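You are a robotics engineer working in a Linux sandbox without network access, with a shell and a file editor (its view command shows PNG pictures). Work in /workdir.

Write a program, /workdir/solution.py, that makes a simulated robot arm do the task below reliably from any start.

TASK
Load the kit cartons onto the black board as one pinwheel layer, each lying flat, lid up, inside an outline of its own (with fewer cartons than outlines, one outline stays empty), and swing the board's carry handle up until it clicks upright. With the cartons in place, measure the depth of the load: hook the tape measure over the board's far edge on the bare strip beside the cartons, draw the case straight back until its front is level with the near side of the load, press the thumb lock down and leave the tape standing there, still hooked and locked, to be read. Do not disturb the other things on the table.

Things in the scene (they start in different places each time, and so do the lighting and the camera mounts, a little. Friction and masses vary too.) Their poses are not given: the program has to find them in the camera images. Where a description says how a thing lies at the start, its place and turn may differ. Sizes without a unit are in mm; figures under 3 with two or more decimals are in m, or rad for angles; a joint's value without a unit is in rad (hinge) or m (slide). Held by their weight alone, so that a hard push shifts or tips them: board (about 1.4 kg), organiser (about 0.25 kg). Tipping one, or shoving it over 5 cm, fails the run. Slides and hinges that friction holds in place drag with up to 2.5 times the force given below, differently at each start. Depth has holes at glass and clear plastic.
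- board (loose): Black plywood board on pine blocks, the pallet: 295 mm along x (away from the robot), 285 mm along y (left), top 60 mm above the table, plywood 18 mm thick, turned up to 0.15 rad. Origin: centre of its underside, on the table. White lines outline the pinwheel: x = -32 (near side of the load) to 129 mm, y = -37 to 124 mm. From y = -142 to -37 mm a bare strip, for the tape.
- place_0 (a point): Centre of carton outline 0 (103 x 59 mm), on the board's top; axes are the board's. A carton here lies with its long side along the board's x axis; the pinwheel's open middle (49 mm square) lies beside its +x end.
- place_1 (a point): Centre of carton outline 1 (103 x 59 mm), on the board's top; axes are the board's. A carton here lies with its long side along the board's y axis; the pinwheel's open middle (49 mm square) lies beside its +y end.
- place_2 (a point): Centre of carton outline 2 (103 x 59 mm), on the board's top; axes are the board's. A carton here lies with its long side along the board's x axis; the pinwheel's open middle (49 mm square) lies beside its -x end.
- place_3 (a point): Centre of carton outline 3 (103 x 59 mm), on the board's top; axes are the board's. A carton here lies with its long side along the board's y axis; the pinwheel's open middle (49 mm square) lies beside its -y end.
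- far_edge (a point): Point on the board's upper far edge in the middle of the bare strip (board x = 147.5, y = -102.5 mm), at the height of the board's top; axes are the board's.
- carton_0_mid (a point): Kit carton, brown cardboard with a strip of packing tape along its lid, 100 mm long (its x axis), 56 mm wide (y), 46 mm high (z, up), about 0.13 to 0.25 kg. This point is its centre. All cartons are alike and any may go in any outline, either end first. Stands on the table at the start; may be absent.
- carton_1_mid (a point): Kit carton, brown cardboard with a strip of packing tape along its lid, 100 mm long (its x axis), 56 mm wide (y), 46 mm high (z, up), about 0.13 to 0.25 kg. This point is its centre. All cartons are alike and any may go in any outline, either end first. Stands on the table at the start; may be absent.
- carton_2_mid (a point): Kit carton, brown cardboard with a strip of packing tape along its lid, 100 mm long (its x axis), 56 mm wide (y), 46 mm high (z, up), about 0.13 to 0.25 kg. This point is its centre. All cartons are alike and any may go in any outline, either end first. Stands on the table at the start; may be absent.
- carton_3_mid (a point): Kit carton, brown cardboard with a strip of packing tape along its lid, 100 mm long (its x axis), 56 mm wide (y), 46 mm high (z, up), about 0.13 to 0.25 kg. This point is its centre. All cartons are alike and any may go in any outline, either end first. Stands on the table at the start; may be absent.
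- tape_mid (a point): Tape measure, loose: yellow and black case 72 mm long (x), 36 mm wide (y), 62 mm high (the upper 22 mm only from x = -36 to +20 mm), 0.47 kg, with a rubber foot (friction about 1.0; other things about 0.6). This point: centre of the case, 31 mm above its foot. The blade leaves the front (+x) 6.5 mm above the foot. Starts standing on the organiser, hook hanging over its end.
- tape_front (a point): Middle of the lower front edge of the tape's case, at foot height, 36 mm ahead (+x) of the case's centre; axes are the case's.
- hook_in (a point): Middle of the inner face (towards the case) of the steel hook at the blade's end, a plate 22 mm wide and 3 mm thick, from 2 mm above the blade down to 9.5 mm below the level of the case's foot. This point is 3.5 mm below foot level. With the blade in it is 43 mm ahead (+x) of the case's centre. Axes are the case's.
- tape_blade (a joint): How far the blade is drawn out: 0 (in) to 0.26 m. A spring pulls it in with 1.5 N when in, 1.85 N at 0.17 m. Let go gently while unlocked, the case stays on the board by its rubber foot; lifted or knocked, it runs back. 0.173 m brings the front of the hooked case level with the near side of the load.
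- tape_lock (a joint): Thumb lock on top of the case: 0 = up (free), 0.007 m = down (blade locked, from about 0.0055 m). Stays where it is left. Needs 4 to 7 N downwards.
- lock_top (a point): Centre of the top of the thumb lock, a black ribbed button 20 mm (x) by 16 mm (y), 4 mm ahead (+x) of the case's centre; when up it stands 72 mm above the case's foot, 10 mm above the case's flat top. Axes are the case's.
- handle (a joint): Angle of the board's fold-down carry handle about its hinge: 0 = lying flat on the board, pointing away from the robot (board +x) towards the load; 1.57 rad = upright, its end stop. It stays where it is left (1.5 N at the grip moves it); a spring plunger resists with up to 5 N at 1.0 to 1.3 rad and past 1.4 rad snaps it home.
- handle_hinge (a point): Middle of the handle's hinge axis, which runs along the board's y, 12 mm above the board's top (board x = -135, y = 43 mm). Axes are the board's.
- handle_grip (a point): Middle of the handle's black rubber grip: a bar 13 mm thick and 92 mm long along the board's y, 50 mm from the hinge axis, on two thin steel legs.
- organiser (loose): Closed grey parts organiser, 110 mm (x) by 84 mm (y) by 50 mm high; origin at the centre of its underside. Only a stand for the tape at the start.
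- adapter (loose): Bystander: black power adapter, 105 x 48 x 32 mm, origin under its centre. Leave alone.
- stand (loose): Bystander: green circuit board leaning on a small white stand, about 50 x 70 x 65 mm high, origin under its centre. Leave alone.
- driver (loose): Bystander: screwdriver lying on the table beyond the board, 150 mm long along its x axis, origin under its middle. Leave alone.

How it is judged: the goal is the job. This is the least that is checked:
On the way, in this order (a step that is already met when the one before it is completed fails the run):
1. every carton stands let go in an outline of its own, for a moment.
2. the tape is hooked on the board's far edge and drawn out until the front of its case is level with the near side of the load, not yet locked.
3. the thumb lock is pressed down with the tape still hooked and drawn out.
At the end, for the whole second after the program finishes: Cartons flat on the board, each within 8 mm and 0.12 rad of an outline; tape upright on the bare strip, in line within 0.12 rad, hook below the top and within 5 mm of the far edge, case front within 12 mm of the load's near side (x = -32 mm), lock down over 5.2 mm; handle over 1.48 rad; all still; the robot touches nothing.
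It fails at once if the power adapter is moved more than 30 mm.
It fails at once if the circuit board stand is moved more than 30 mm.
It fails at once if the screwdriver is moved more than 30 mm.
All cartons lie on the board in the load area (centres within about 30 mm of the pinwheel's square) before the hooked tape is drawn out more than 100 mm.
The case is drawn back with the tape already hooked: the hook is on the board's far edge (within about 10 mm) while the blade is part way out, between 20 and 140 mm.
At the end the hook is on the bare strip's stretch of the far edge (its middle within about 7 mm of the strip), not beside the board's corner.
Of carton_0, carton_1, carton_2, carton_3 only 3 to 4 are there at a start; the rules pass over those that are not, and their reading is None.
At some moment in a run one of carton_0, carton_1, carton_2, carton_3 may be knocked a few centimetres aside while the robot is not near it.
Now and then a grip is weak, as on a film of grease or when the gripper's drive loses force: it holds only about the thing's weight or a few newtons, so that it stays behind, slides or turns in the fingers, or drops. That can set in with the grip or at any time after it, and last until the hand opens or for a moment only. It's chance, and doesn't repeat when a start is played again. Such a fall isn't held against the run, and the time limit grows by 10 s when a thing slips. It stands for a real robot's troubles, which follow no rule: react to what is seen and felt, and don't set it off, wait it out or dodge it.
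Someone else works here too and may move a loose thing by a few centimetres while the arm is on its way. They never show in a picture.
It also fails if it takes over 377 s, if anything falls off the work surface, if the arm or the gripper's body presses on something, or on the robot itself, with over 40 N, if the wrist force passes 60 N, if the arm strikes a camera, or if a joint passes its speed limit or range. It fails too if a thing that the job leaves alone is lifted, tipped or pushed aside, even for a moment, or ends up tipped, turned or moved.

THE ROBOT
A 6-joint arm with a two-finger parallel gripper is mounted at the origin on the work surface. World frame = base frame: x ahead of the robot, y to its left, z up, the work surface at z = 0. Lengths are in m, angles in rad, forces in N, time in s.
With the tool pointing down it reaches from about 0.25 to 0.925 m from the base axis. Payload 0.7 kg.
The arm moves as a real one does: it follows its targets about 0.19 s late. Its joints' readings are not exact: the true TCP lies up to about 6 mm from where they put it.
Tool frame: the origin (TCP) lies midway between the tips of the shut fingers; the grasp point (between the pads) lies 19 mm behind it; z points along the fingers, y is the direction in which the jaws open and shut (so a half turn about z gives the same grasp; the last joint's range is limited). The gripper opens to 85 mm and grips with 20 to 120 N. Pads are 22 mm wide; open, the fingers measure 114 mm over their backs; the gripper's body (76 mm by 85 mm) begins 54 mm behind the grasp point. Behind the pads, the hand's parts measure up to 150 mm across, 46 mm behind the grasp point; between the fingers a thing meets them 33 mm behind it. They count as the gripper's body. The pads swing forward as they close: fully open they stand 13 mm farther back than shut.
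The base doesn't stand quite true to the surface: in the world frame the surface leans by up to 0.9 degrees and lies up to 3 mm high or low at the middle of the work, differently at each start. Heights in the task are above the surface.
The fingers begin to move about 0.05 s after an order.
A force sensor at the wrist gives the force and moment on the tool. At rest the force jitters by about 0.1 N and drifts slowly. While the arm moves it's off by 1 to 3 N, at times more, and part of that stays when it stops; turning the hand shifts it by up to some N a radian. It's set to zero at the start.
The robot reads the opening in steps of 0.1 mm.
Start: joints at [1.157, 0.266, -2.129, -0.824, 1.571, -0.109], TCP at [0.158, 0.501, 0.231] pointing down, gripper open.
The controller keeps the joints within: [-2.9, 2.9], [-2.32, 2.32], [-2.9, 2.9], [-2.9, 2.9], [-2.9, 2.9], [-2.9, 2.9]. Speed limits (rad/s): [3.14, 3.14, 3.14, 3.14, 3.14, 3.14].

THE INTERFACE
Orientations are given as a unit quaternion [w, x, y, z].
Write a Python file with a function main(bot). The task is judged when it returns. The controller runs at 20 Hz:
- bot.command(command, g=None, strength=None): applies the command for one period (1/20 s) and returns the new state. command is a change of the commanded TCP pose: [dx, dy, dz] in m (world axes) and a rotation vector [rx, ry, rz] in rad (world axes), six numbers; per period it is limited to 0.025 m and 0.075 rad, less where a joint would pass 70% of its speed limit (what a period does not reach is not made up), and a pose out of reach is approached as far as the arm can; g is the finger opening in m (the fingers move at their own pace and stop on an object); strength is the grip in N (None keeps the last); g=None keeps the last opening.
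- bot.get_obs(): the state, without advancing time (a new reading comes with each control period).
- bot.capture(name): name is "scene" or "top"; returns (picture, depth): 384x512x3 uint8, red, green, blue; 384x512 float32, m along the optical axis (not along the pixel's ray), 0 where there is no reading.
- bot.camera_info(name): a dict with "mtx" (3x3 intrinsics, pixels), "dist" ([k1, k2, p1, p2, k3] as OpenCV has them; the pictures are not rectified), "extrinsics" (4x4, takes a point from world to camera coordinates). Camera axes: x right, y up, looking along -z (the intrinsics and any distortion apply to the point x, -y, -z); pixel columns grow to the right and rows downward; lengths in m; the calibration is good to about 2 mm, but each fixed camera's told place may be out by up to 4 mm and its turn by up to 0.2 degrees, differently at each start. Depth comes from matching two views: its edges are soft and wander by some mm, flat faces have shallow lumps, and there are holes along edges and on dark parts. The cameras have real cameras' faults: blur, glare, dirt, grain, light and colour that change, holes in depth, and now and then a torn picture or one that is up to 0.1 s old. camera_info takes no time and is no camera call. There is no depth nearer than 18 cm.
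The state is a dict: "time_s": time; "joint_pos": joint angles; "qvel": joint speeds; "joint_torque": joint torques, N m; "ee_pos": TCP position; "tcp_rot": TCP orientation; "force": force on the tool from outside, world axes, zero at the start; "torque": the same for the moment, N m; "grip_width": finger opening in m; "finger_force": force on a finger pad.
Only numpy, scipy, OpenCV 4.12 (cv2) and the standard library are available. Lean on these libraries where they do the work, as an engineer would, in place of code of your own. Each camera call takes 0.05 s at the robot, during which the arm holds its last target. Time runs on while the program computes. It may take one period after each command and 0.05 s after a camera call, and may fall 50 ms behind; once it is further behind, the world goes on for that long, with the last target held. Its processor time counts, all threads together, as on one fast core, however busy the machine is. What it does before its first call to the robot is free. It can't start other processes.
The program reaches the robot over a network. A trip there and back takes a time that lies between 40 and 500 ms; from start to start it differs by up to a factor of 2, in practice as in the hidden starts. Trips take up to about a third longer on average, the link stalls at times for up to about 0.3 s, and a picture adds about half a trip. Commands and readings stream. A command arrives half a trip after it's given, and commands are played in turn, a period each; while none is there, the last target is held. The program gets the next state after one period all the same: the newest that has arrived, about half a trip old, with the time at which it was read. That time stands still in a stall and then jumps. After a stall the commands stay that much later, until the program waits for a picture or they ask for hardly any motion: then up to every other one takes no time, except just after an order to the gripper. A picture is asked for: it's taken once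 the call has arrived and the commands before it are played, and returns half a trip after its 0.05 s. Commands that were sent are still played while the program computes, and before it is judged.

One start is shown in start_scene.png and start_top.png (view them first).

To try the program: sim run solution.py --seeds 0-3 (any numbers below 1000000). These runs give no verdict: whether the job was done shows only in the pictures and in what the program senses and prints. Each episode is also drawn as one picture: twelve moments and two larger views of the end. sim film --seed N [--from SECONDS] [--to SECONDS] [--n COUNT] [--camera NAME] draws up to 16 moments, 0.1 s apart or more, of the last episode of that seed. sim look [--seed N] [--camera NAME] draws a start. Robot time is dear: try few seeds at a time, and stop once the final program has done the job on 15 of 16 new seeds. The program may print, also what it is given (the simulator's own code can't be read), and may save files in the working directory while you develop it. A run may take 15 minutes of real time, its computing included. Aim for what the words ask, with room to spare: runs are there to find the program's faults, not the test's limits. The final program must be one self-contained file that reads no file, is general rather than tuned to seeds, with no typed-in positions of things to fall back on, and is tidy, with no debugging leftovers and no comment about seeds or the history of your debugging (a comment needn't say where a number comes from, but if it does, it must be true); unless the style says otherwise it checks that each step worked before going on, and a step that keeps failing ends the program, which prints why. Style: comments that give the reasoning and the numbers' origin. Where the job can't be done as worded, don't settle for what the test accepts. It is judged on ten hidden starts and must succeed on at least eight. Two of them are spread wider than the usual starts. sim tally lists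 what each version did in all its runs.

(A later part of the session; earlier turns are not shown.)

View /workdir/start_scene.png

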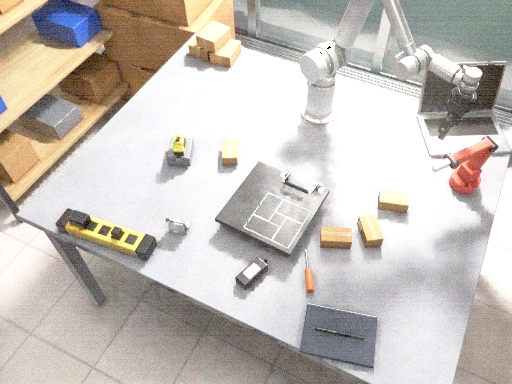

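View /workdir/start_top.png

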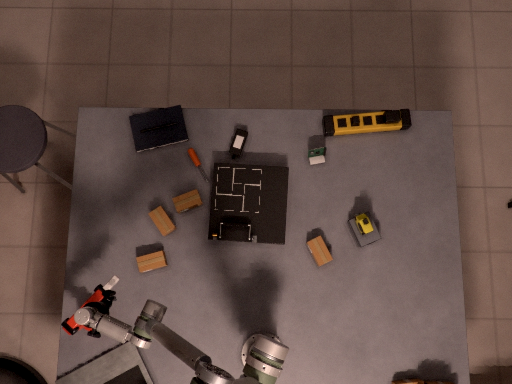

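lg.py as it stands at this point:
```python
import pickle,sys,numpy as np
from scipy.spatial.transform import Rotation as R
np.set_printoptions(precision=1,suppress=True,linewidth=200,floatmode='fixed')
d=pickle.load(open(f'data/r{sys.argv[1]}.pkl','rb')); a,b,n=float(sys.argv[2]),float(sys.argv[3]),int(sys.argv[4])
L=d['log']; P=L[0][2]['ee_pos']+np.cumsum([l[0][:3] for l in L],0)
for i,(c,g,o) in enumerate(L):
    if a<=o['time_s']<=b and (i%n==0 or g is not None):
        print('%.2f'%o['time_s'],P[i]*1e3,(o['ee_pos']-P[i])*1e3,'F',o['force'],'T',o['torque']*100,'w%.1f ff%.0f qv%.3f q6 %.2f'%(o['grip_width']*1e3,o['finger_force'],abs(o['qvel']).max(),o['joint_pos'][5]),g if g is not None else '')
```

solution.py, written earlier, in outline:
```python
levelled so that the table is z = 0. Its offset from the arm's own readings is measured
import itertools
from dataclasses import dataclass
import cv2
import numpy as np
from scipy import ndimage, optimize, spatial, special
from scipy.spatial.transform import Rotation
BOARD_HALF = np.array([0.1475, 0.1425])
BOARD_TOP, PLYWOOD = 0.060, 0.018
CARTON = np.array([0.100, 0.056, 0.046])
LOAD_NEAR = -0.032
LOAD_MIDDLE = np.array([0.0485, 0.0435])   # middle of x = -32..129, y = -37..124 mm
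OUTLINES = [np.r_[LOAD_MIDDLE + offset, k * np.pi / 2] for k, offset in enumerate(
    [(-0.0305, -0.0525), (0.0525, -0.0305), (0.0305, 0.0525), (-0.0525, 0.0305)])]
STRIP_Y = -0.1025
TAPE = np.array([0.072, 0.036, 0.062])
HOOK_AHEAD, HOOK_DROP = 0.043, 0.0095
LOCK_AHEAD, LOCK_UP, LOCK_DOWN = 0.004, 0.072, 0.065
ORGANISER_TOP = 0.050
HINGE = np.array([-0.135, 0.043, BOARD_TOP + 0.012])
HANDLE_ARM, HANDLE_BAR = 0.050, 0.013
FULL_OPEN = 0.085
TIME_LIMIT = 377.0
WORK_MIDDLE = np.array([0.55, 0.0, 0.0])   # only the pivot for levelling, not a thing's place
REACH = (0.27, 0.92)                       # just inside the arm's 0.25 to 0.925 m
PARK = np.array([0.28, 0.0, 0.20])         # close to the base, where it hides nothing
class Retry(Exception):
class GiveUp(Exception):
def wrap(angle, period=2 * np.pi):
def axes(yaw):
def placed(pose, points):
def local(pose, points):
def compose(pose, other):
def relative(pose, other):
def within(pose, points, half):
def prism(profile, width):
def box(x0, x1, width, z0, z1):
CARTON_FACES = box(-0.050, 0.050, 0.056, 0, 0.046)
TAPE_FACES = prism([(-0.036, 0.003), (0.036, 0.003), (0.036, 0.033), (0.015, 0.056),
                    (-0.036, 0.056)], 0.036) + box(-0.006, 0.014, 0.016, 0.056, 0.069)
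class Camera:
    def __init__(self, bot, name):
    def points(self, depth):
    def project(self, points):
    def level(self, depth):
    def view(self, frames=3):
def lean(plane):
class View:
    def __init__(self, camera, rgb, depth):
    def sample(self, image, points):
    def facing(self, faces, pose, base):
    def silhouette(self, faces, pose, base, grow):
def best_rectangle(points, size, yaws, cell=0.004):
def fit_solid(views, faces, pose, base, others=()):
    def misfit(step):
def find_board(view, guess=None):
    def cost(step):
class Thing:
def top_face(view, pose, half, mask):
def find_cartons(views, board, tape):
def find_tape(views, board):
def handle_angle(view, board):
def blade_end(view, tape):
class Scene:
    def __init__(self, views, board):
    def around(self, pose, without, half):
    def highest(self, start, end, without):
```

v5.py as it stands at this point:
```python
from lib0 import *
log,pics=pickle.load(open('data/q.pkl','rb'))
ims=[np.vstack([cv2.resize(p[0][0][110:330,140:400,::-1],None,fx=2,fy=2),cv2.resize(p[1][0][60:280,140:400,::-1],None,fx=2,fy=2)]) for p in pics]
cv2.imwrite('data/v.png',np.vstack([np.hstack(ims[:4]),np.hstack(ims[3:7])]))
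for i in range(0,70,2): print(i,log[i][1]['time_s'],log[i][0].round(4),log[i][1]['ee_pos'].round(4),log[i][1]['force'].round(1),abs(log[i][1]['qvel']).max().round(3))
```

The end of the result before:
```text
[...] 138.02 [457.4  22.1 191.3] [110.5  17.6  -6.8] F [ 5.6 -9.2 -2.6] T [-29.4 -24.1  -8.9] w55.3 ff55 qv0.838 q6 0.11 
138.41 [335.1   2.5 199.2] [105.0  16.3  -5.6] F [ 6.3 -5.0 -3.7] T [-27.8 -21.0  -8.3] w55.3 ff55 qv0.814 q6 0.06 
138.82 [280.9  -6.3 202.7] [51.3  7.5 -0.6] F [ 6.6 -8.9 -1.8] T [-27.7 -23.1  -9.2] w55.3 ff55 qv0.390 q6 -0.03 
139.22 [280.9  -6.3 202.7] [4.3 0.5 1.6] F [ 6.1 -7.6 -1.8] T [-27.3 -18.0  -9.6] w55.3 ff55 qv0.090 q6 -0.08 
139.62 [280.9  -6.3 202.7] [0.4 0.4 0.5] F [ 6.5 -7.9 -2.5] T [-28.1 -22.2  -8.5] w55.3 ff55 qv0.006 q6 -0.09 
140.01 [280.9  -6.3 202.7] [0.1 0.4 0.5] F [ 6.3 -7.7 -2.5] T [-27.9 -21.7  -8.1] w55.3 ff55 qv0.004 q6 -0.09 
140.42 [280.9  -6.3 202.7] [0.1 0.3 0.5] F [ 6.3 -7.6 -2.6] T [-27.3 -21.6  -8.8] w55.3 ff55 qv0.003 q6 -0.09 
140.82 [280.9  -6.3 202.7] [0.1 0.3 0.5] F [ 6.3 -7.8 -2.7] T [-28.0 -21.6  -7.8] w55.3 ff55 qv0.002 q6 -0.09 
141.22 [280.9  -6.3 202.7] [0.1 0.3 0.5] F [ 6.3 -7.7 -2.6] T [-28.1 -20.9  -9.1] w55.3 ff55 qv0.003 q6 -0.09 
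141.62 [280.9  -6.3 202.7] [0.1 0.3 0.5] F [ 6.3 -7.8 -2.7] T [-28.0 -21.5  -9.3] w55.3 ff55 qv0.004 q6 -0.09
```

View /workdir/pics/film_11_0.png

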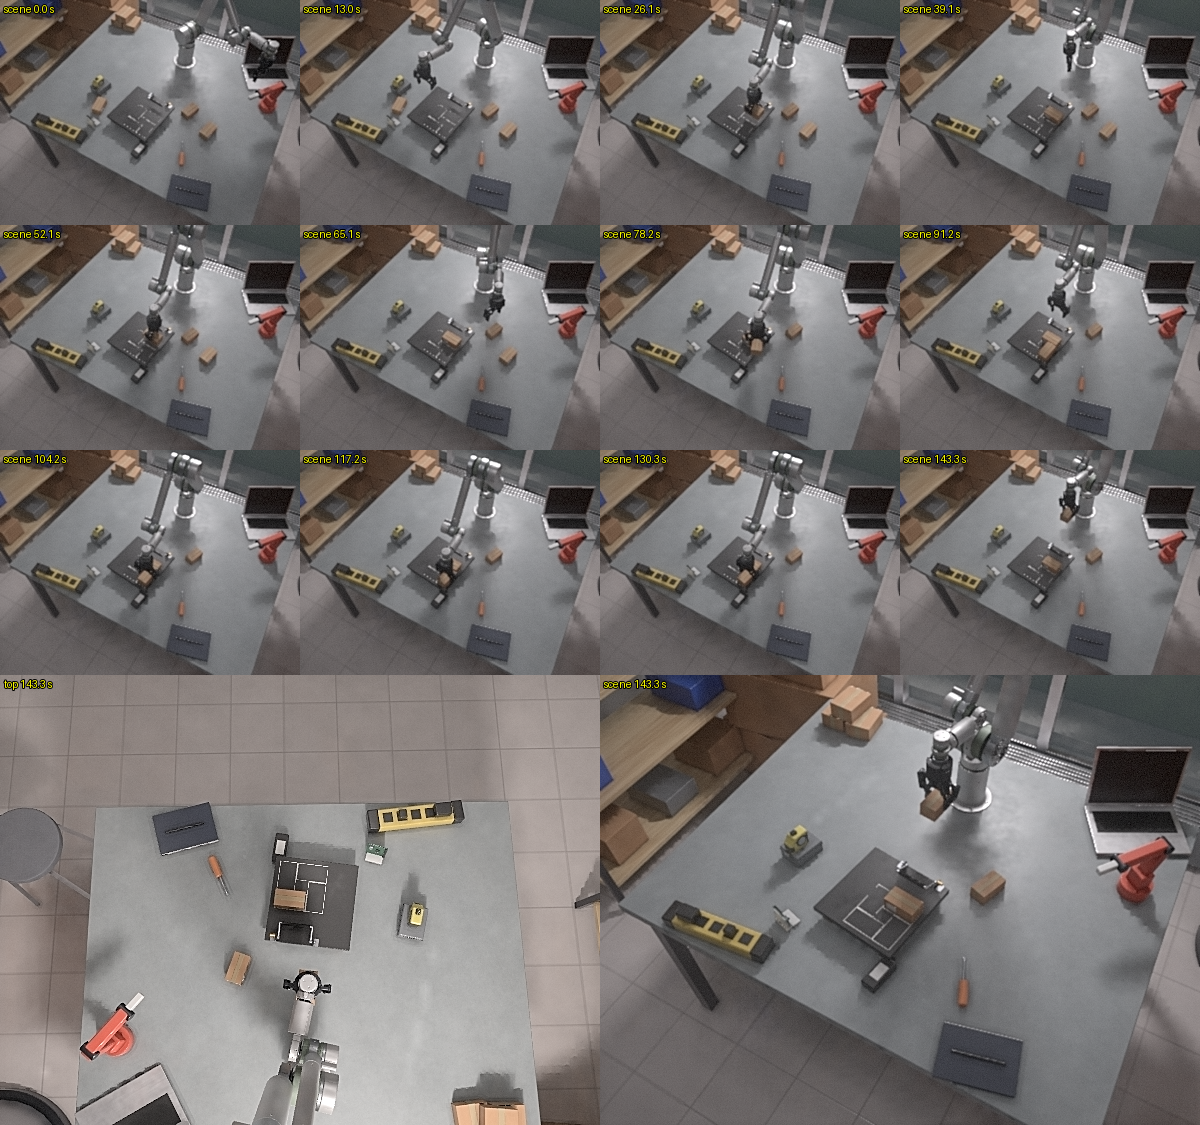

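```bash
cd /workdir; python3 lg.py 25947 44 46.5 6; echo;python3 lg.py 25947 52 58 6; echo; python3 lg.py 25947 67 72 6; echo; python3 lg.py 25947 76 91 7; echo;  python3 lg.py 49980 17 21 6; echo; python3 lg.py 49980 36 47 8; sim film --seed 0 --from 70 --to 92 --n 12
```

```text
44.13 [574.6  59.1  92.3] [0.0 0.5 3.6] F [ -1.6 -15.7  -0.2] T [-55.4   6.3 -14.8] w85.0 ff0 qv0.013 q6 1.70 
44.43 [574.6  59.1  90.6] [0.2 0.5 3.3] F [ -1.9 -15.1  -0.3] T [-55.2   6.9 -14.3] w85.0 ff0 qv0.027 q6 1.70 
44.73 [574.6  59.1  87.9] [0.1 0.5 3.6] F [ -1.9 -15.6  -0.3] T [-53.7   6.7 -13.9] w85.0 ff0 qv0.020 q6 1.70 
45.03 [574.6  59.2  85.3] [0.1 0.5 3.6] F [ -1.5 -15.6   0.2] T [-54.8   5.6 -13.6] w85.0 ff0 qv0.018 q6 1.70 
45.33 [574.6  59.2  83.1] [0.1 0.4 3.4] F [ -1.5 -15.5  -0.4] T [-54.2   6.6 -13.9] w85.0 ff0 qv0.024 q6 1.70 
45.63 [574.6  59.2  83.1] [0.1 0.4 1.1] F [ -1.7 -15.6  -0.2] T [-54.8   6.4 -14.3] w85.0 ff0 qv0.014 q6 1.70 
45.68 [574.6  59.2  83.1] [0.1 0.4 0.8] F [ -2.0 -15.7  -0.2] T [-55.0   6.3 -14.1] w85.0 ff0 qv0.010 q6 1.70 0.0
45.92 [574.6  59.2  83.1] [0.1 0.5 0.5] F [ -1.8 -15.5   0.1] T [-53.8   5.9 -14.7] w72.8 ff0 qv0.003 q6 1.70 
46.23 [574.6  59.2  83.1] [0.8 0.4 1.2] F [ -9.1 -15.7  17.0] T [-48.1 180.9 -12.3] w55.1 ff57 qv0.005 q6 1.70 

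52.21 [577.2  52.1 110.8] [0.1 0.0 3.4] F [ -1.9 -15.5  -2.5] T [-54.1   6.0 -14.6] w55.1 ff55 qv0.024 q6 1.71 
52.51 [577.2  52.2 108.3] [ 0.2 -0.0  3.6] F [ -1.9 -16.0  -2.2] T [-53.2   7.2 -13.7] w55.1 ff55 qv0.026 q6 1.71 
52.80 [577.2  52.2 105.8] [ 0.1 -0.0  3.6] F [ -1.5 -15.5  -2.5] T [-54.1   5.1 -13.6] w55.1 ff55 qv0.024 q6 1.71 
53.11 [577.2  52.2 103.3] [ 0.1 -0.1  3.6] F [ -2.0 -15.4  -1.7] T [-52.7   6.0 -13.9] w55.1 ff55 qv0.019 q6 1.71 
53.40 [577.2  52.2 101.0] [ 0.2 -0.1  3.5] F [ -1.9 -15.5  -2.0] T [-53.0   5.9 -13.8] w55.1 ff55 qv0.029 q6 1.71 
53.71 [577.2  52.3  98.5] [ 0.2 -0.1  3.6] F [ -2.0 -15.6  -2.4] T [-54.3   7.2 -14.5] w55.1 ff55 qv0.020 q6 1.71 
54.00 [577.2  52.3  96.1] [ 0.2 -0.1  3.6] F [ -1.9 -15.6  -2.2] T [-53.7   5.3 -14.0] w55.1 ff55 qv0.023 q6 1.71 
54.31 [577.2  52.3  93.7] [ 0.1 -0.1  3.5] F [ -1.8 -15.5  -1.4] T [-52.8   5.7 -13.4] w55.1 ff55 qv0.023 q6 1.71 
54.61 [577.2  52.3  91.2] [ 0.2 -0.1  3.6] F [ -1.7 -15.4  -1.9] T [-51.4   6.5 -14.4] w55.1 ff55 qv0.025 q6 1.71 
54.91 [577.2  52.4  88.8] [0.1 0.4 3.5] F [ -2.0 -15.4  -2.3] T [-52.2   7.0 -13.5] w55.1 ff55 qv0.026 q6 1.71 
55.21 [577.1  52.4  86.4] [0.1 0.3 3.6] F [ -1.6 -15.9  -2.6] T [-55.8   6.4 -11.1] w55.1 ff54 qv0.025 q6 1.71 
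55.50 [577.1  52.4  84.0] [0.1 0.3 3.6] F [ -1.7 -15.5  -1.8] T [-52.4   5.7 -13.9] w55.4 ff35 qv0.020 q6 1.71 
55.81 [577.1  52.4  81.6] [0.1 0.3 3.5] F [ -1.9 -15.6  -2.3] T [-54.0   6.2 -13.6] w55.4 ff35 qv0.020 q6 1.71 
56.11 [577.1  52.4  85.8] [ 0.2  0.4 -2.6] F [ -5.4 -15.3   3.2] T [-46.4  68.9 -14.1] w55.4 ff35 qv0.022 q6 1.71 
56.40 [580.5  47.8  85.7] [-3.5  4.9 -3.3] F [  0.5 -15.9   0.9] T [-57.2 -49.6 -13.4] w55.4 ff36 qv0.054 q6 1.71 
56.71 [580.5  47.9  84.0] [-3.3  4.4 -0.3] F [ -1.5 -15.5  -1.3] T [-52.3   4.8 -13.3] w55.4 ff35 qv0.040 q6 1.70 
57.01 [580.5  47.9  84.0] [-0.7  1.1  1.0] F [ -2.4 -15.5  -1.8] T [-53.5   6.7 -14.5] w55.4 ff35 qv0.006 q6 1.70 
57.11 [580.5  47.9  84.0] [-0.4  0.7  1.1] F [ -2.1 -15.5  -2.0] T [-52.8   6.3 -14.5] w55.4 ff35 qv0.005 q6 1.70 0.07
57.31 [580.5  47.9  84.0] [0.4 0.3 1.7] F [ -2.0 -16.1   0.3] T [-54.0   6.8 -13.7] w62.4 ff0 qv0.014 q6 1.70 
57.61 [580.6  47.6 111.4] [  0.6   0.6 -25.6] F [ -1.9 -15.4  -0.1] T [-53.6   6.3 -14.2] w70.0 ff0 qv0.004 q6 1.70 
57.90 [580.6  47.0 166.9] [ -0.3   0.9 -61.2] F [ -1.4 -16.1  -1.1] T [-53.5   6.4 -12.7] w70.0 ff0 qv0.429 q6 1.70 

67.08 [485.3 368.0 166.4] [-4.9 -8.2  1.3] F [-8.3 -6.3 -0.7] T [-20.4  30.6  -3.2] w85.0 ff0 qv0.341 q6 -2.26 
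67.38 [485.3 368.0 166.4] [-0.7 -0.9  0.5] F [-9.1 -6.4  0.2] T [-23.1  32.0  -3.7] w85.0 ff0 qv0.110 q6 -2.33 
67.95 [485.3 368.0 165.0] [0.1 0.2 2.0] F [-9.4 -6.8  0.2] T [-23.7  32.3  -3.7] w85.0 ff0 qv0.002 q6 -2.34 
68.24 [485.2 368.5 116.0] [ 0.5 -0.0 48.9] F [-10.3  -7.3   0.2] T [-25.9  33.9  -3.9] w85.0 ff0 qv0.158 q6 -2.34 
68.55 [485.1 369.1  59.9] [ 2.8  1.2 64.2] F [-8.6 -8.2  0.1] T [-24.4  33.0  -4.5] w85.0 ff0 qv0.509 q6 -2.34 
68.84 [485.1 369.1  54.4] [ 1.9  1.1 14.6] F [-9.6 -5.3 -1.0] T [-22.4  32.8  -5.3] w85.0 ff0 qv0.289 q6 -2.34 
69.15 [485.1 369.1  54.4] [0.8 0.7 1.8] F [-9.2 -6.6  0.0] T [-23.4  32.3  -3.8] w85.0 ff0 qv0.023 q6 -2.34 
69.45 [485.1 369.1  52.4] [0.3 0.4 2.9] F [-9.2 -6.4 -0.0] T [-22.7  32.4  -3.9] w85.0 ff0 qv0.002 q6 -2.34 
69.75 [485.1 369.2  50.2] [0.2 0.3 3.3] F [-9.3 -6.9 -0.1] T [-23.8  31.5  -4.1] w85.0 ff0 qv0.033 q6 -2.34 
70.05 [485.1 369.2  47.3] [0.2 0.2 3.6] F [-9.1 -6.4  0.2] T [-23.1  32.2  -4.4] w85.0 ff0 qv0.023 q6 -2.34 
70.35 [485.1 369.2  44.3] [0.3 0.2 3.7] F [-9.7 -6.7  0.2] T [-24.2  32.4  -4.3] w85.0 ff0 qv0.019 q6 -2.34 
70.64 [485.1 369.3  41.7] [0.0 0.1 3.5] F [-9.3 -6.6  0.2] T [-24.4  32.4  -3.8] w85.0 ff0 qv0.019 q6 -2.34 
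70.95 [485.0 369.3  38.9] [0.0 0.0 3.5] F [-9.4 -7.1 -0.1] T [-24.8  32.8  -4.5] w85.0 ff0 qv0.026 q6 -2.34 
71.25 [485.0 369.3  36.0] [-0.2  0.3  3.6] F [-9.7 -6.7  0.1] T [-23.2  32.4  -3.8] w85.0 ff0 qv0.023 q6 -2.34 
71.54 [485.0 369.3  33.1] [-0.2  0.3  3.7] F [-9.5 -6.7  0.2] T [-23.1  31.9  -4.7] w85.0 ff0 qv0.021 q6 -2.34 
71.85 [485.0 369.4  30.3] [-0.3  0.3  3.6] F [-9.2 -6.8 -0.1] T [-23.7  30.9  -4.4] w85.0 ff0 qv0.024 q6 -2.34 

76.20 [528.5 296.8 154.5] [-16.9  32.4   2.4] F [-7.6 -3.2 -3.1] T [-11.7  30.0  -2.2] w54.9 ff56 qv0.642 q6 -2.02 
76.55 [551.9 258.3 154.1] [-20.5  37.7   2.7] F [-7.0 -0.2 -2.8] T [-4.6 23.0 -0.6] w54.9 ff56 qv0.801 q6 -1.76 
76.89 [577.0 216.8 153.6] [-24.3  41.0   4.5] F [-5.9 -0.5 -1.9] T [-2.2 14.9  1.1] w54.9 ff56 qv0.901 q6 -1.46 
77.25 [602.4 175.1 153.1] [-23.7  40.3   5.5] F [-2.8  1.1 -0.8] T [1.0 5.0 0.1] w54.9 ff56 qv0.940 q6 -1.12 
77.60 [626.1 136.0 152.7] [-22.3  37.8   5.6] F [ 0.7  0.3 -2.4] T [-1.7 -5.7 -1.7] w54.9 ff56 qv0.918 q6 -0.79 
77.94 [646.6 102.2 152.3] [-19.7  33.5   5.6] F [ 4.6 -1.9 -1.8] T [ -8.5 -15.8  -3.5] w54.9 ff56 qv0.841 q6 -0.48 
78.29 [662.1  76.6 152.0] [-15.0  25.5   5.6] F [ 5.1 -4.4 -2.8] T [-17.7 -20.4  -5.5] w54.9 ff56 qv0.689 q6 -0.20 
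78.65 [671.0  61.9 151.9] [-8.3 14.3  5.5] F [ 5.8 -7.0 -2.2] T [-24.0 -21.3  -7.3] w54.9 ff56 qv0.470 q6 0.01 
78.88 [672.5  59.5 151.8] [-3.4  6.1  5.4] F [ 6.6 -7.1 -1.9] T [-26.4 -21.6  -8.0] w54.9 ff56 qv0.287 q6 0.10 
79.72 [672.5  59.5 151.8] [0.1 0.2 0.5] F [ 6.5 -7.9 -2.1] T [-27.9 -22.7  -9.7] w54.9 ff56 qv0.004 q6 0.15 
80.08 [672.5  59.5 148.3] [0.1 0.2 3.9] F [ 6.6 -8.0 -1.9] T [-28.5 -23.9  -8.9] w54.9 ff56 qv0.008 q6 0.15 
80.42 [672.5  59.6 145.5] [0.9 0.2 3.9] F [ 6.6 -7.9 -2.1] T [-28.2 -23.4  -8.9] w54.9 ff56 qv0.027 q6 0.15 
80.78 [672.5  59.6 143.1] [0.8 0.2 3.5] F [ 6.5 -7.7 -2.4] T [-27.3 -22.3  -9.6] w54.9 ff56 qv0.015 q6 0.15 
81.12 [672.5  59.6 140.0] [0.2 0.2 3.5] F [ 5.9 -7.7 -2.4] T [-28.9 -21.4  -8.3] w54.9 ff56 qv0.018 q6 0.15 
81.47 [672.5  59.6 136.8] [0.1 0.2 3.5] F [ 6.0 -7.6 -2.1] T [-26.9 -22.0  -7.9] w54.9 ff56 qv0.020 q6 0.15 
81.83 [672.5  59.7 133.6] [0.1 0.1 3.6] F [ 6.5 -7.5 -2.2] T [-27.1 -22.5  -8.9] w54.9 ff56 qv0.017 q6 0.15 
82.17 [672.5  59.7 130.4] [0.1 0.1 3.6] F [ 6.1 -7.9 -2.0] T [-27.9 -22.4  -8.6] w54.9 ff56 qv0.022 q6 0.15 
82.53 [672.5  59.7 127.2] [0.1 0.1 3.5] F [ 6.2 -8.4 -2.0] T [-28.3 -23.3  -9.1] w54.9 ff56 qv0.018 q6 0.15 
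82.87 [672.4  59.8 124.0] [0.1 0.0 3.6] F [ 6.6 -8.1 -1.9] T [-28.3 -22.3  -8.7] w54.9 ff56 qv0.020 q6 0.15 
83.22 [672.4  59.8 120.9] [ 0.1 -0.0  3.5] F [ 6.5 -8.0 -2.3] T [-27.4 -22.5  -9.4] w54.9 ff56 qv0.020 q6 0.15 
83.58 [672.4  59.8 117.7] [ 0.1 -0.0  3.5] F [ 6.6 -7.9 -2.2] T [-26.6 -22.9  -8.5] w54.9 ff56 qv0.022 q6 0.15 
83.92 [672.4  59.9 114.5] [ 0.2 -0.1  3.6] F [ 6.5 -7.6 -2.0] T [-27.0 -23.9  -9.0] w54.9 ff56 qv0.021 q6 0.15 
84.28 [672.4  59.9 111.3] [ 0.1 -0.1  3.5] F [ 6.5 -7.5 -2.2] T [-27.6 -23.2  -7.9] w54.9 ff56 qv0.020 q6 0.15 
84.62 [672.4  59.9 108.1] [ 0.2 -0.1  3.6] F [ 5.9 -7.7 -1.9] T [-27.9 -21.6  -8.5] w54.9 ff56 qv0.021 q6 0.15 
84.97 [672.4  60.0 105.0] [ 0.1 -0.2  3.5] F [ 6.5 -8.4 -2.2] T [-28.8 -22.7  -8.9] w54.9 ff56 qv0.023 q6 0.15 
85.33 [672.4  60.0 101.7] [ 0.2 -0.3  3.5] F [ 6.1 -7.9 -2.3] T [-27.7 -22.9  -8.4] w54.9 ff56 qv0.019 q6 0.15 
85.67 [672.4  60.0  98.5] [0.1 0.2 3.6] F [ 6.3 -8.1 -2.4] T [-28.4 -22.4  -9.4] w54.9 ff56 qv0.021 q6 0.15 
86.03 [672.4  60.1  95.3] [0.1 0.4 3.5] F [ 6.3 -7.5 -2.3] T [-27.9 -23.3  -8.4] w54.9 ff56 qv0.019 q6 0.15 
86.38 [672.4  60.1  92.1] [0.1 0.3 3.5] F [ 6.5 -7.9 -2.1] T [-28.4 -22.7  -9.2] w54.9 ff56 qv0.020 q6 0.15 
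86.72 [672.4  60.1  88.9] [0.1 0.3 3.6] F [ 6.6 -7.9 -2.3] T [-28.0 -23.1  -9.8] w54.9 ff56 qv0.019 q6 0.15 
87.07 [672.4  60.2  85.8] [0.1 0.2 3.6] F [ 6.3 -7.7 -2.1] T [-27.6 -21.8  -8.7] w54.9 ff56 qv0.020 q6 0.15 
87.42 [672.4  60.2  82.6] [0.1 0.2 3.6] F [ 6.0 -7.8 -2.7] T [-28.1 -21.8  -8.8] w54.9 ff56 qv0.025 q6 0.15 
87.78 [672.4  60.2  85.8] [ 1.0  0.3 -1.1] F [-1.0 -7.1  9.5] T [-39.2  89.9 -21.7] w55.1 ff57 qv0.025 q6 0.15 
88.12 [667.8  56.8  86.3] [ 5.7  3.6 -1.7] F [ 2.4 -7.1  9.1] T [-38.1  29.6 -16.4] w55.1 ff58 qv0.007 q6 0.15 
88.47 [667.8  56.8  84.6] [0.2 3.6 0.3] F [ 9.3 -7.7  2.5] T [ -46.6 -103.3   -4.0] w55.1 ff57 qv0.016 q6 0.15 
88.82 [667.8  56.8  84.6] [-0.3  1.9  0.3] F [ 5.9 -3.8  4.2] T [ 46.9 -43.9   6.5] w55.1 ff57 qv0.010 q6 0.15 
89.03 [667.8  56.8  84.6] [-0.3  0.9  0.3] F [ 5.1 -3.4  4.6] T [ 47.8 -27.1   4.5] w55.1 ff57 qv0.006 q6 0.15 0.07
89.17 [667.8  56.8  84.6] [-0.2  0.5  0.3] F [ 5.3 -3.7  4.1] T [ 42.0 -26.0   4.6] w55.1 ff57 qv0.005 q6 0.15 
89.53 [667.9  56.6 103.1] [ -0.5  -1.0 -18.5] F [ 6.4 -7.8 -0.1] T [-27.8 -22.2  -9.2] w70.0 ff0 qv0.002 q6 0.15 
89.88 [668.0  56.0 166.9] [ -2.2  -0.3 -60.4] F [ 6.9 -9.0  0.4] T [-27.9 -22.6  -9.0] w70.0 ff0 qv0.351 q6 0.15 
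90.22 [653.1  53.7 178.9] [ 14.2   2.0 -12.8] F [ 6.5 -7.9  0.4] T [-26.1 -21.6  -9.3] w70.0 ff0 qv0.258 q6 0.14 
90.58 [572.0  41.7 184.1] [76.3 11.5 -4.7] F [ 5.4 -7.7 -0.5] T [-27.6 -23.8  -8.5] w70.0 ff0 qv0.464 q6 0.14 
90.92 [456.0  24.5 191.5] [111.3  16.3  -6.3] F [ 6.0 -9.0 -1.0] T [-26.9 -22.8  -8.8] w70.0 ff0 qv0.841 q6 0.12 

17.03 [585.9 306.3  25.8] [-0.1  0.5  3.3] F [-6.4  0.1  0.3] T [-0.8  3.0 -2.6] w85.0 ff0 qv0.020 q6 0.47 
17.33 [585.9 306.3  22.7] [-0.1  0.5  3.4] F [-6.6  0.2 -0.4] T [-0.1  2.3 -2.4] w85.0 ff0 qv0.022 q6 0.47 
17.63 [585.9 306.3  19.7] [-0.2  0.5  3.3] F [-6.6  0.4  0.0] T [-0.5  2.4 -3.1] w85.0 ff0 qv0.023 q6 0.47 
17.93 [585.8 306.3  16.6] [-0.3  0.4  3.3] F [-6.4  0.9  0.2] T [-0.5  2.7 -3.4] w85.0 ff0 qv0.023 q6 0.47 
18.23 [585.8 306.3  13.4] [-0.4  0.3  3.3] F [-6.5  0.1  0.5] T [-0.5  2.0 -3.0] w85.0 ff0 qv0.023 q6 0.47 
18.53 [585.8 306.3  12.8] [-0.7  0.2  0.7] F [-6.8  0.2  0.5] T [-0.4  2.2 -4.0] w85.0 ff0 qv0.019 q6 0.47 
18.58 [585.8 306.3  12.8] [-0.7  0.2  0.4] F [-6.6  0.3  0.0] T [-0.3  2.2 -3.9] w85.0 ff0 qv0.009 q6 0.47 0.0
18.83 [585.8 306.3  12.8] [-0.4 -0.2  0.2] F [-7.4 -2.5  2.3] T [-57.0  11.2  -6.3] w67.0 ff1 qv0.007 q6 0.47 
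19.13 [585.8 306.3  13.5] [ 0.2  0.2 -0.1] F [-6.0 -0.7 -0.8] T [-15.4   1.9  -2.2] w55.5 ff54 qv0.002 q6 0.47 
19.43 [586.1 306.2  39.7] [ -0.4   0.3 -26.3] F [-4.9 -0.1 -0.8] T [ -3.5 -19.9  -1.1] w55.5 ff54 qv0.108 q6 0.47 
19.73 [586.6 306.1  82.9] [ -0.7   0.8 -42.0] F [-6.7 -0.2 -2.2] T [ 0.6  6.4 -3.1] w55.5 ff54 qv0.281 q6 0.47 
20.03 [587.0 306.0 114.0] [ -1.1   0.8 -30.3] F [-7.2  0.2 -2.1] T [-0.6  6.7 -3.2] w55.5 ff54 qv0.298 q6 0.47 
20.33 [587.1 306.0 116.7] [-0.2  1.2 -3.5] F [-6.4  0.2 -2.0] T [ 0.6  7.8 -2.6] w55.5 ff54 qv0.101 q6 0.47 
20.63 [586.8 305.0 116.7] [-0.3  2.1 -0.2] F [-6.4  0.2 -2.2] T [ 2.4  8.1 -3.1] w55.5 ff54 qv0.009 q6 0.47 
20.93 [582.9 291.2 116.7] [ 5.1 13.8  1.4] F [-6.3 -0.0 -2.4] T [ 0.9  7.3 -2.6] w55.5 ff54 qv0.265 q6 0.44 

36.12 [536.5 128.8 142.7] [0.1 0.4 3.5] F [ 1.1  1.7 -2.2] T [-4.7 -1.8 -1.3] w55.5 ff54 qv0.029 q6 -1.58 
36.52 [536.5 128.8 138.7] [0.1 0.4 3.5] F [ 1.7  1.6 -2.5] T [-5.0 -1.6 -2.3] w55.5 ff54 qv0.031 q6 -1.58 
36.92 [536.4 128.8 134.6] [0.2 0.3 3.5] F [ 1.3  1.4 -2.0] T [-3.9 -2.1 -2.6] w55.5 ff54 qv0.031 q6 -1.58 
37.32 [536.4 128.8 130.6] [0.1 0.3 3.4] F [ 1.7  2.1 -2.2] T [-4.3 -2.2 -2.3] w55.5 ff54 qv0.028 q6 -1.58 
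37.72 [536.3 128.8 126.6] [0.2 0.3 3.5] F [ 1.9  2.1 -2.3] T [-4.1 -2.5 -2.0] w55.5 ff54 qv0.034 q6 -1.58 
38.12 [536.3 128.8 122.5] [0.2 0.3 3.5] F [ 1.4  2.0 -1.9] T [-3.9 -1.8 -2.5] w55.5 ff54 qv0.032 q6 -1.58 
38.52 [536.2 128.8 118.5] [0.2 0.3 3.5] F [ 2.0  1.9 -2.1] T [-3.9 -2.8 -2.5] w55.5 ff54 qv0.032 q6 -1.58 
38.92 [536.2 128.8 114.4] [0.2 0.2 3.5] F [ 1.6  1.9 -2.1] T [-4.3 -1.7 -2.8] w55.5 ff54 qv0.030 q6 -1.58 
39.32 [536.1 128.9 110.4] [0.2 0.2 3.5] F [ 1.5  2.2 -2.3] T [-3.5 -2.6 -2.6] w55.5 ff54 qv0.030 q6 -1.58 
39.72 [536.1 128.9 106.3] [0.2 0.2 3.5] F [ 1.5  2.3 -2.0] T [-5.1 -0.9 -1.8] w55.5 ff54 qv0.028 q6 -1.58 
40.12 [536.0 128.9 102.3] [0.2 0.2 3.5] F [ 1.1  2.1 -2.0] T [-3.7 -2.1 -2.4] w55.5 ff54 qv0.032 q6 -1.58 
40.52 [536.0 128.9  98.3] [0.2 0.2 3.5] F [ 1.6  2.1 -2.3] T [-3.4 -2.5 -1.5] w55.5 ff54 qv0.029 q6 -1.58 
40.92 [535.9 128.9  94.2] [0.2 0.2 3.5] F [ 2.0  2.2 -1.9] T [-3.3 -2.9 -3.2] w55.5 ff54 qv0.029 q6 -1.58 
41.32 [535.9 128.9  90.2] [0.2 0.1 3.5] F [ 1.7  2.2 -1.8] T [-3.3 -2.2 -3.3] w55.5 ff54 qv0.033 q6 -1.58 
41.72 [535.8 128.9  86.1] [0.2 0.1 3.5] F [ 1.2  2.0 -2.0] T [-3.7 -2.3 -2.7] w55.5 ff54 qv0.029 q6 -1.58 
42.12 [535.8 128.9  82.1] [0.2 0.1 3.5] F [ 1.7  1.6 -1.9] T [-4.3 -2.6 -2.9] w55.5 ff54 qv0.027 q6 -1.58 
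42.52 [535.7 129.0  78.0] [0.2 0.1 3.5] F [ 1.9  1.9 -2.2] T [-4.9 -2.0 -2.4] w55.5 ff54 qv0.030 q6 -1.58 
42.92 [535.7 129.0  74.0] [0.2 0.1 3.5] F [ 1.3  1.8 -2.3] T [-4.1 -2.5 -1.6] w55.5 ff54 qv0.027 q6 -1.58 
43.32 [535.7 129.0  73.8] [0.4 0.2 0.4] F [-5.5  3.6 10.7] T [ -5.9 150.6 -16.8] w55.5 ff55 qv0.032 q6 -1.58 
43.72 [539.9 125.8  75.7] [-3.5  3.3 -1.5] F [2.9 2.9 9.4] T [-12.2  -0.8  -2.4] w55.5 ff55 qv0.010 q6 -1.58 
44.12 [540.2 125.6  74.0] [-3.6  3.6  0.1] F [-11.9   1.7  22.8] T [-34.9 251.7 -31.3] w55.5 ff57 qv0.005 q6 -1.58 
44.52 [540.2 125.6  74.0] [-3.6  3.6  0.1] F [-11.6   1.8  22.1] T [-35.5 247.3 -33.4] w55.5 ff57 qv0.002 q6 -1.58 
44.92 [540.2 125.6  74.0] [-3.6  3.6  0.1] F [-11.6   1.7  22.0] T [-35.5 247.7 -33.8] w55.5 ff57 qv0.004 q6 -1.58 
45.32 [540.2 125.6  74.0] [-3.6  3.6  0.1] F [-11.6   1.7  22.1] T [-35.3 246.7 -33.1] w55.5 ff57 qv0.004 q6 -1.58 
45.72 [540.2 125.6  74.0] [-3.6  3.6  0.1] F [-11.5   1.6  22.1] T [-35.3 246.9 -33.4] w55.5 ff57 qv0.002 q6 -1.58 
46.12 [540.2 125.6  74.0] [-3.6  3.6  0.1] F [-11.5   1.6  22.0] T [-35.8 246.0 -33.1] w55.5 ff57 qv0.003 q6 -1.58 
46.52 [540.2 125.6  74.0] [-3.6  3.6  0.1] F [-11.6   1.7  22.1] T [-35.3 247.0 -33.7] w55.5 ff57 qv0.003 q6 -1.58 
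46.92 [540.2 125.6  74.0] [-3.6  3.6  0.1] F [-11.5   1.6  22.2] T [-35.3 246.5 -33.2] w55.5 ff57 qv0.005 q6 -1.58 
picture: /workdir/pics/part_0_0.png
```

```bash
cd /workdir; cat > rp.py <<'E'
from solution import *
import pickle,sys
np.set_printoptions(precision=1,suppress=True,linewidth=200)
class B:
    def __init__(s,d): s.d=d; s.q=[]
    def camera_info(s,n): return s.d['info'][n]
    def capture(s,n): p=s.q.pop(0); assert p[0]==n; return p[2],p[3]
def replay(tag):
    d=pickle.load(open(f'data/r{tag}.pkl','rb')); b=B(d); P=d['pics']; cams=[Camera(b,'top'),Camera(b,'scene')]; i=0; first=True
    while i<len(P):
        names=[p[0] for p in P[i:i+6]]
        if names==['top']*3+['scene']*3 or (names==['scene']*3+['top']*3 and P[i][1]==P[i+5][1]):
            b.q=sorted(P[i:i+6],key=lambda p:p[0]!='top'); V=[c.view() for c in cams]; bd=find_board(V[0])
            if first:
                sh=bd[:2]-find_board(V[1],find_board(V[1]))[:2]; cams[1].pos[:2]+=sh; V[1].xyz[...,:2]+=sh; first=False
            yield 'look',P[i][1],V,bd; i+=6
        else:
            b.q=[P[i]]; yield 'glance',P[i][1],cams[P[i][0]=='scene'].view(1),None; i+=1
def hcol(h,lo=-.02,hi=.16): return cv2.applyColorMap(np.clip((h-lo)/(hi-lo)*255,0,255).astype(np.uint8),cv2.COLORMAP_TURBO)
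E
cat > t3.py <<'E'
from rp import *
ims=[]
for tag in('25947','49980'):
  for kind,t,V,bd in replay(tag):
    if kind=='look':
        sc=Scene(V,bd); top=V[0]; print(t,bd*1e3,sc.handle)
        for c in sc.cartons: 
            h,s=top_face(top,c.pose,CARTON[:2]/2-.008,top.brown); print('   ',c.pose*1e3,c.level,round(h*1e3,1),s*100)
        ims.append(hcol(top.height[140:268,200:328],.04,.12))
    elif tag=='49980' and 22<t<24:
        ims+= [hcol(V.height[120:248,210:338]),hcol((V.height-sc.oblique.height)[120:248,210:338],-.04,.04)]
ims+=[ims[0]*0]*(-len(ims)%5)
cv2.imwrite('data/v.png',cv2.resize(np.vstack([np.hstack(ims[i:i+5]) for i in range(0,len(ims),5)]),None,fx=3,fy=3,interpolation=0))
E
python3 t3.py
```

View /workdir/data/v.png

```text
3.0333 [ 575.3  -26.1 -147.9] 0.2588943180489191
    [ 638.1 -285.4  162.2] True 45.7 [-5.8  1.7]
    [ 486.7  369.4 2895.6] True 46.3 [0.8 6.3]
    [ 407.3  220.  2786.5] True 46.4 [-1.3  5.8]
36.4333 [ 577.4  -25.7 -148.7] 0.3195883356530919
    [ 578.5   59.4 1443. ] True 107.0 [-2.3 -5.6]
    [ 486.8  369.3 2893.5] True 47.5 [-0.6  9.8]
    [ 407.4  220.  2787.4] True 46.6 [-0.7  5.5]
60.1083 [ 577.3  -25.9 -148.9] 0.294585543848164
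    [ 582.    48.  4573.6] True 106.5 [-2.   0.1]
    [ 487.   369.3 2891.5] True 47.1 [-1.6  4.1]
    [ 360.7  226.1 2793.8] True 44.6 [-3.1  3. ]
92.525 [ 577.4  -25.9 -148.5] 0.25219211365949334
    [ 582.7   48.  4573.6] True 106.9 [-3.   1.6]
    [ 667.3   57.  3080. ] False 103.4 [  1.1 -26. ]
    [ 360.7  226.2 2794.2] True 45.0 [-2.6  7.7]
122.075 [ 577.3  -25.9 -148.4] 0.2590465168859523
    [ 582.2   48.2 4578. ] True 106.8 [-1.7  0.7]
    [ 666.9   63.4 2921.5] True 105.6 [ 3.1 -3. ]
    [ 360.8  226.3 2793.2] True 43.8 [-5.2  7.2]
3.05 [549.4  69.1 136.4] 0.06870763069778583
    [ 594.8  309.6 3065.5] True 44.2 [6.3 8.4]
    [ 521.5 -292.8 2080.6] True 45.7 [1.  3.7]
    [442.1 425.   80.9] True 44.4 [ 3.9 -5.1]
    [ 345.   313.1 1871.4] True 44.4 [ 1.2 -0.8]
26.2 [549.5  69.1 136.7] 0.059238633925519646
    [ 521.5 -292.8 2079.9] True 45.8 [1.3 0.2]
    [442.2 425.1  81.6] True 44.0 [ 2.3 -4.2]
    [ 345.   313.1 1872.1] True 45.5 [1.5 2.9]
```

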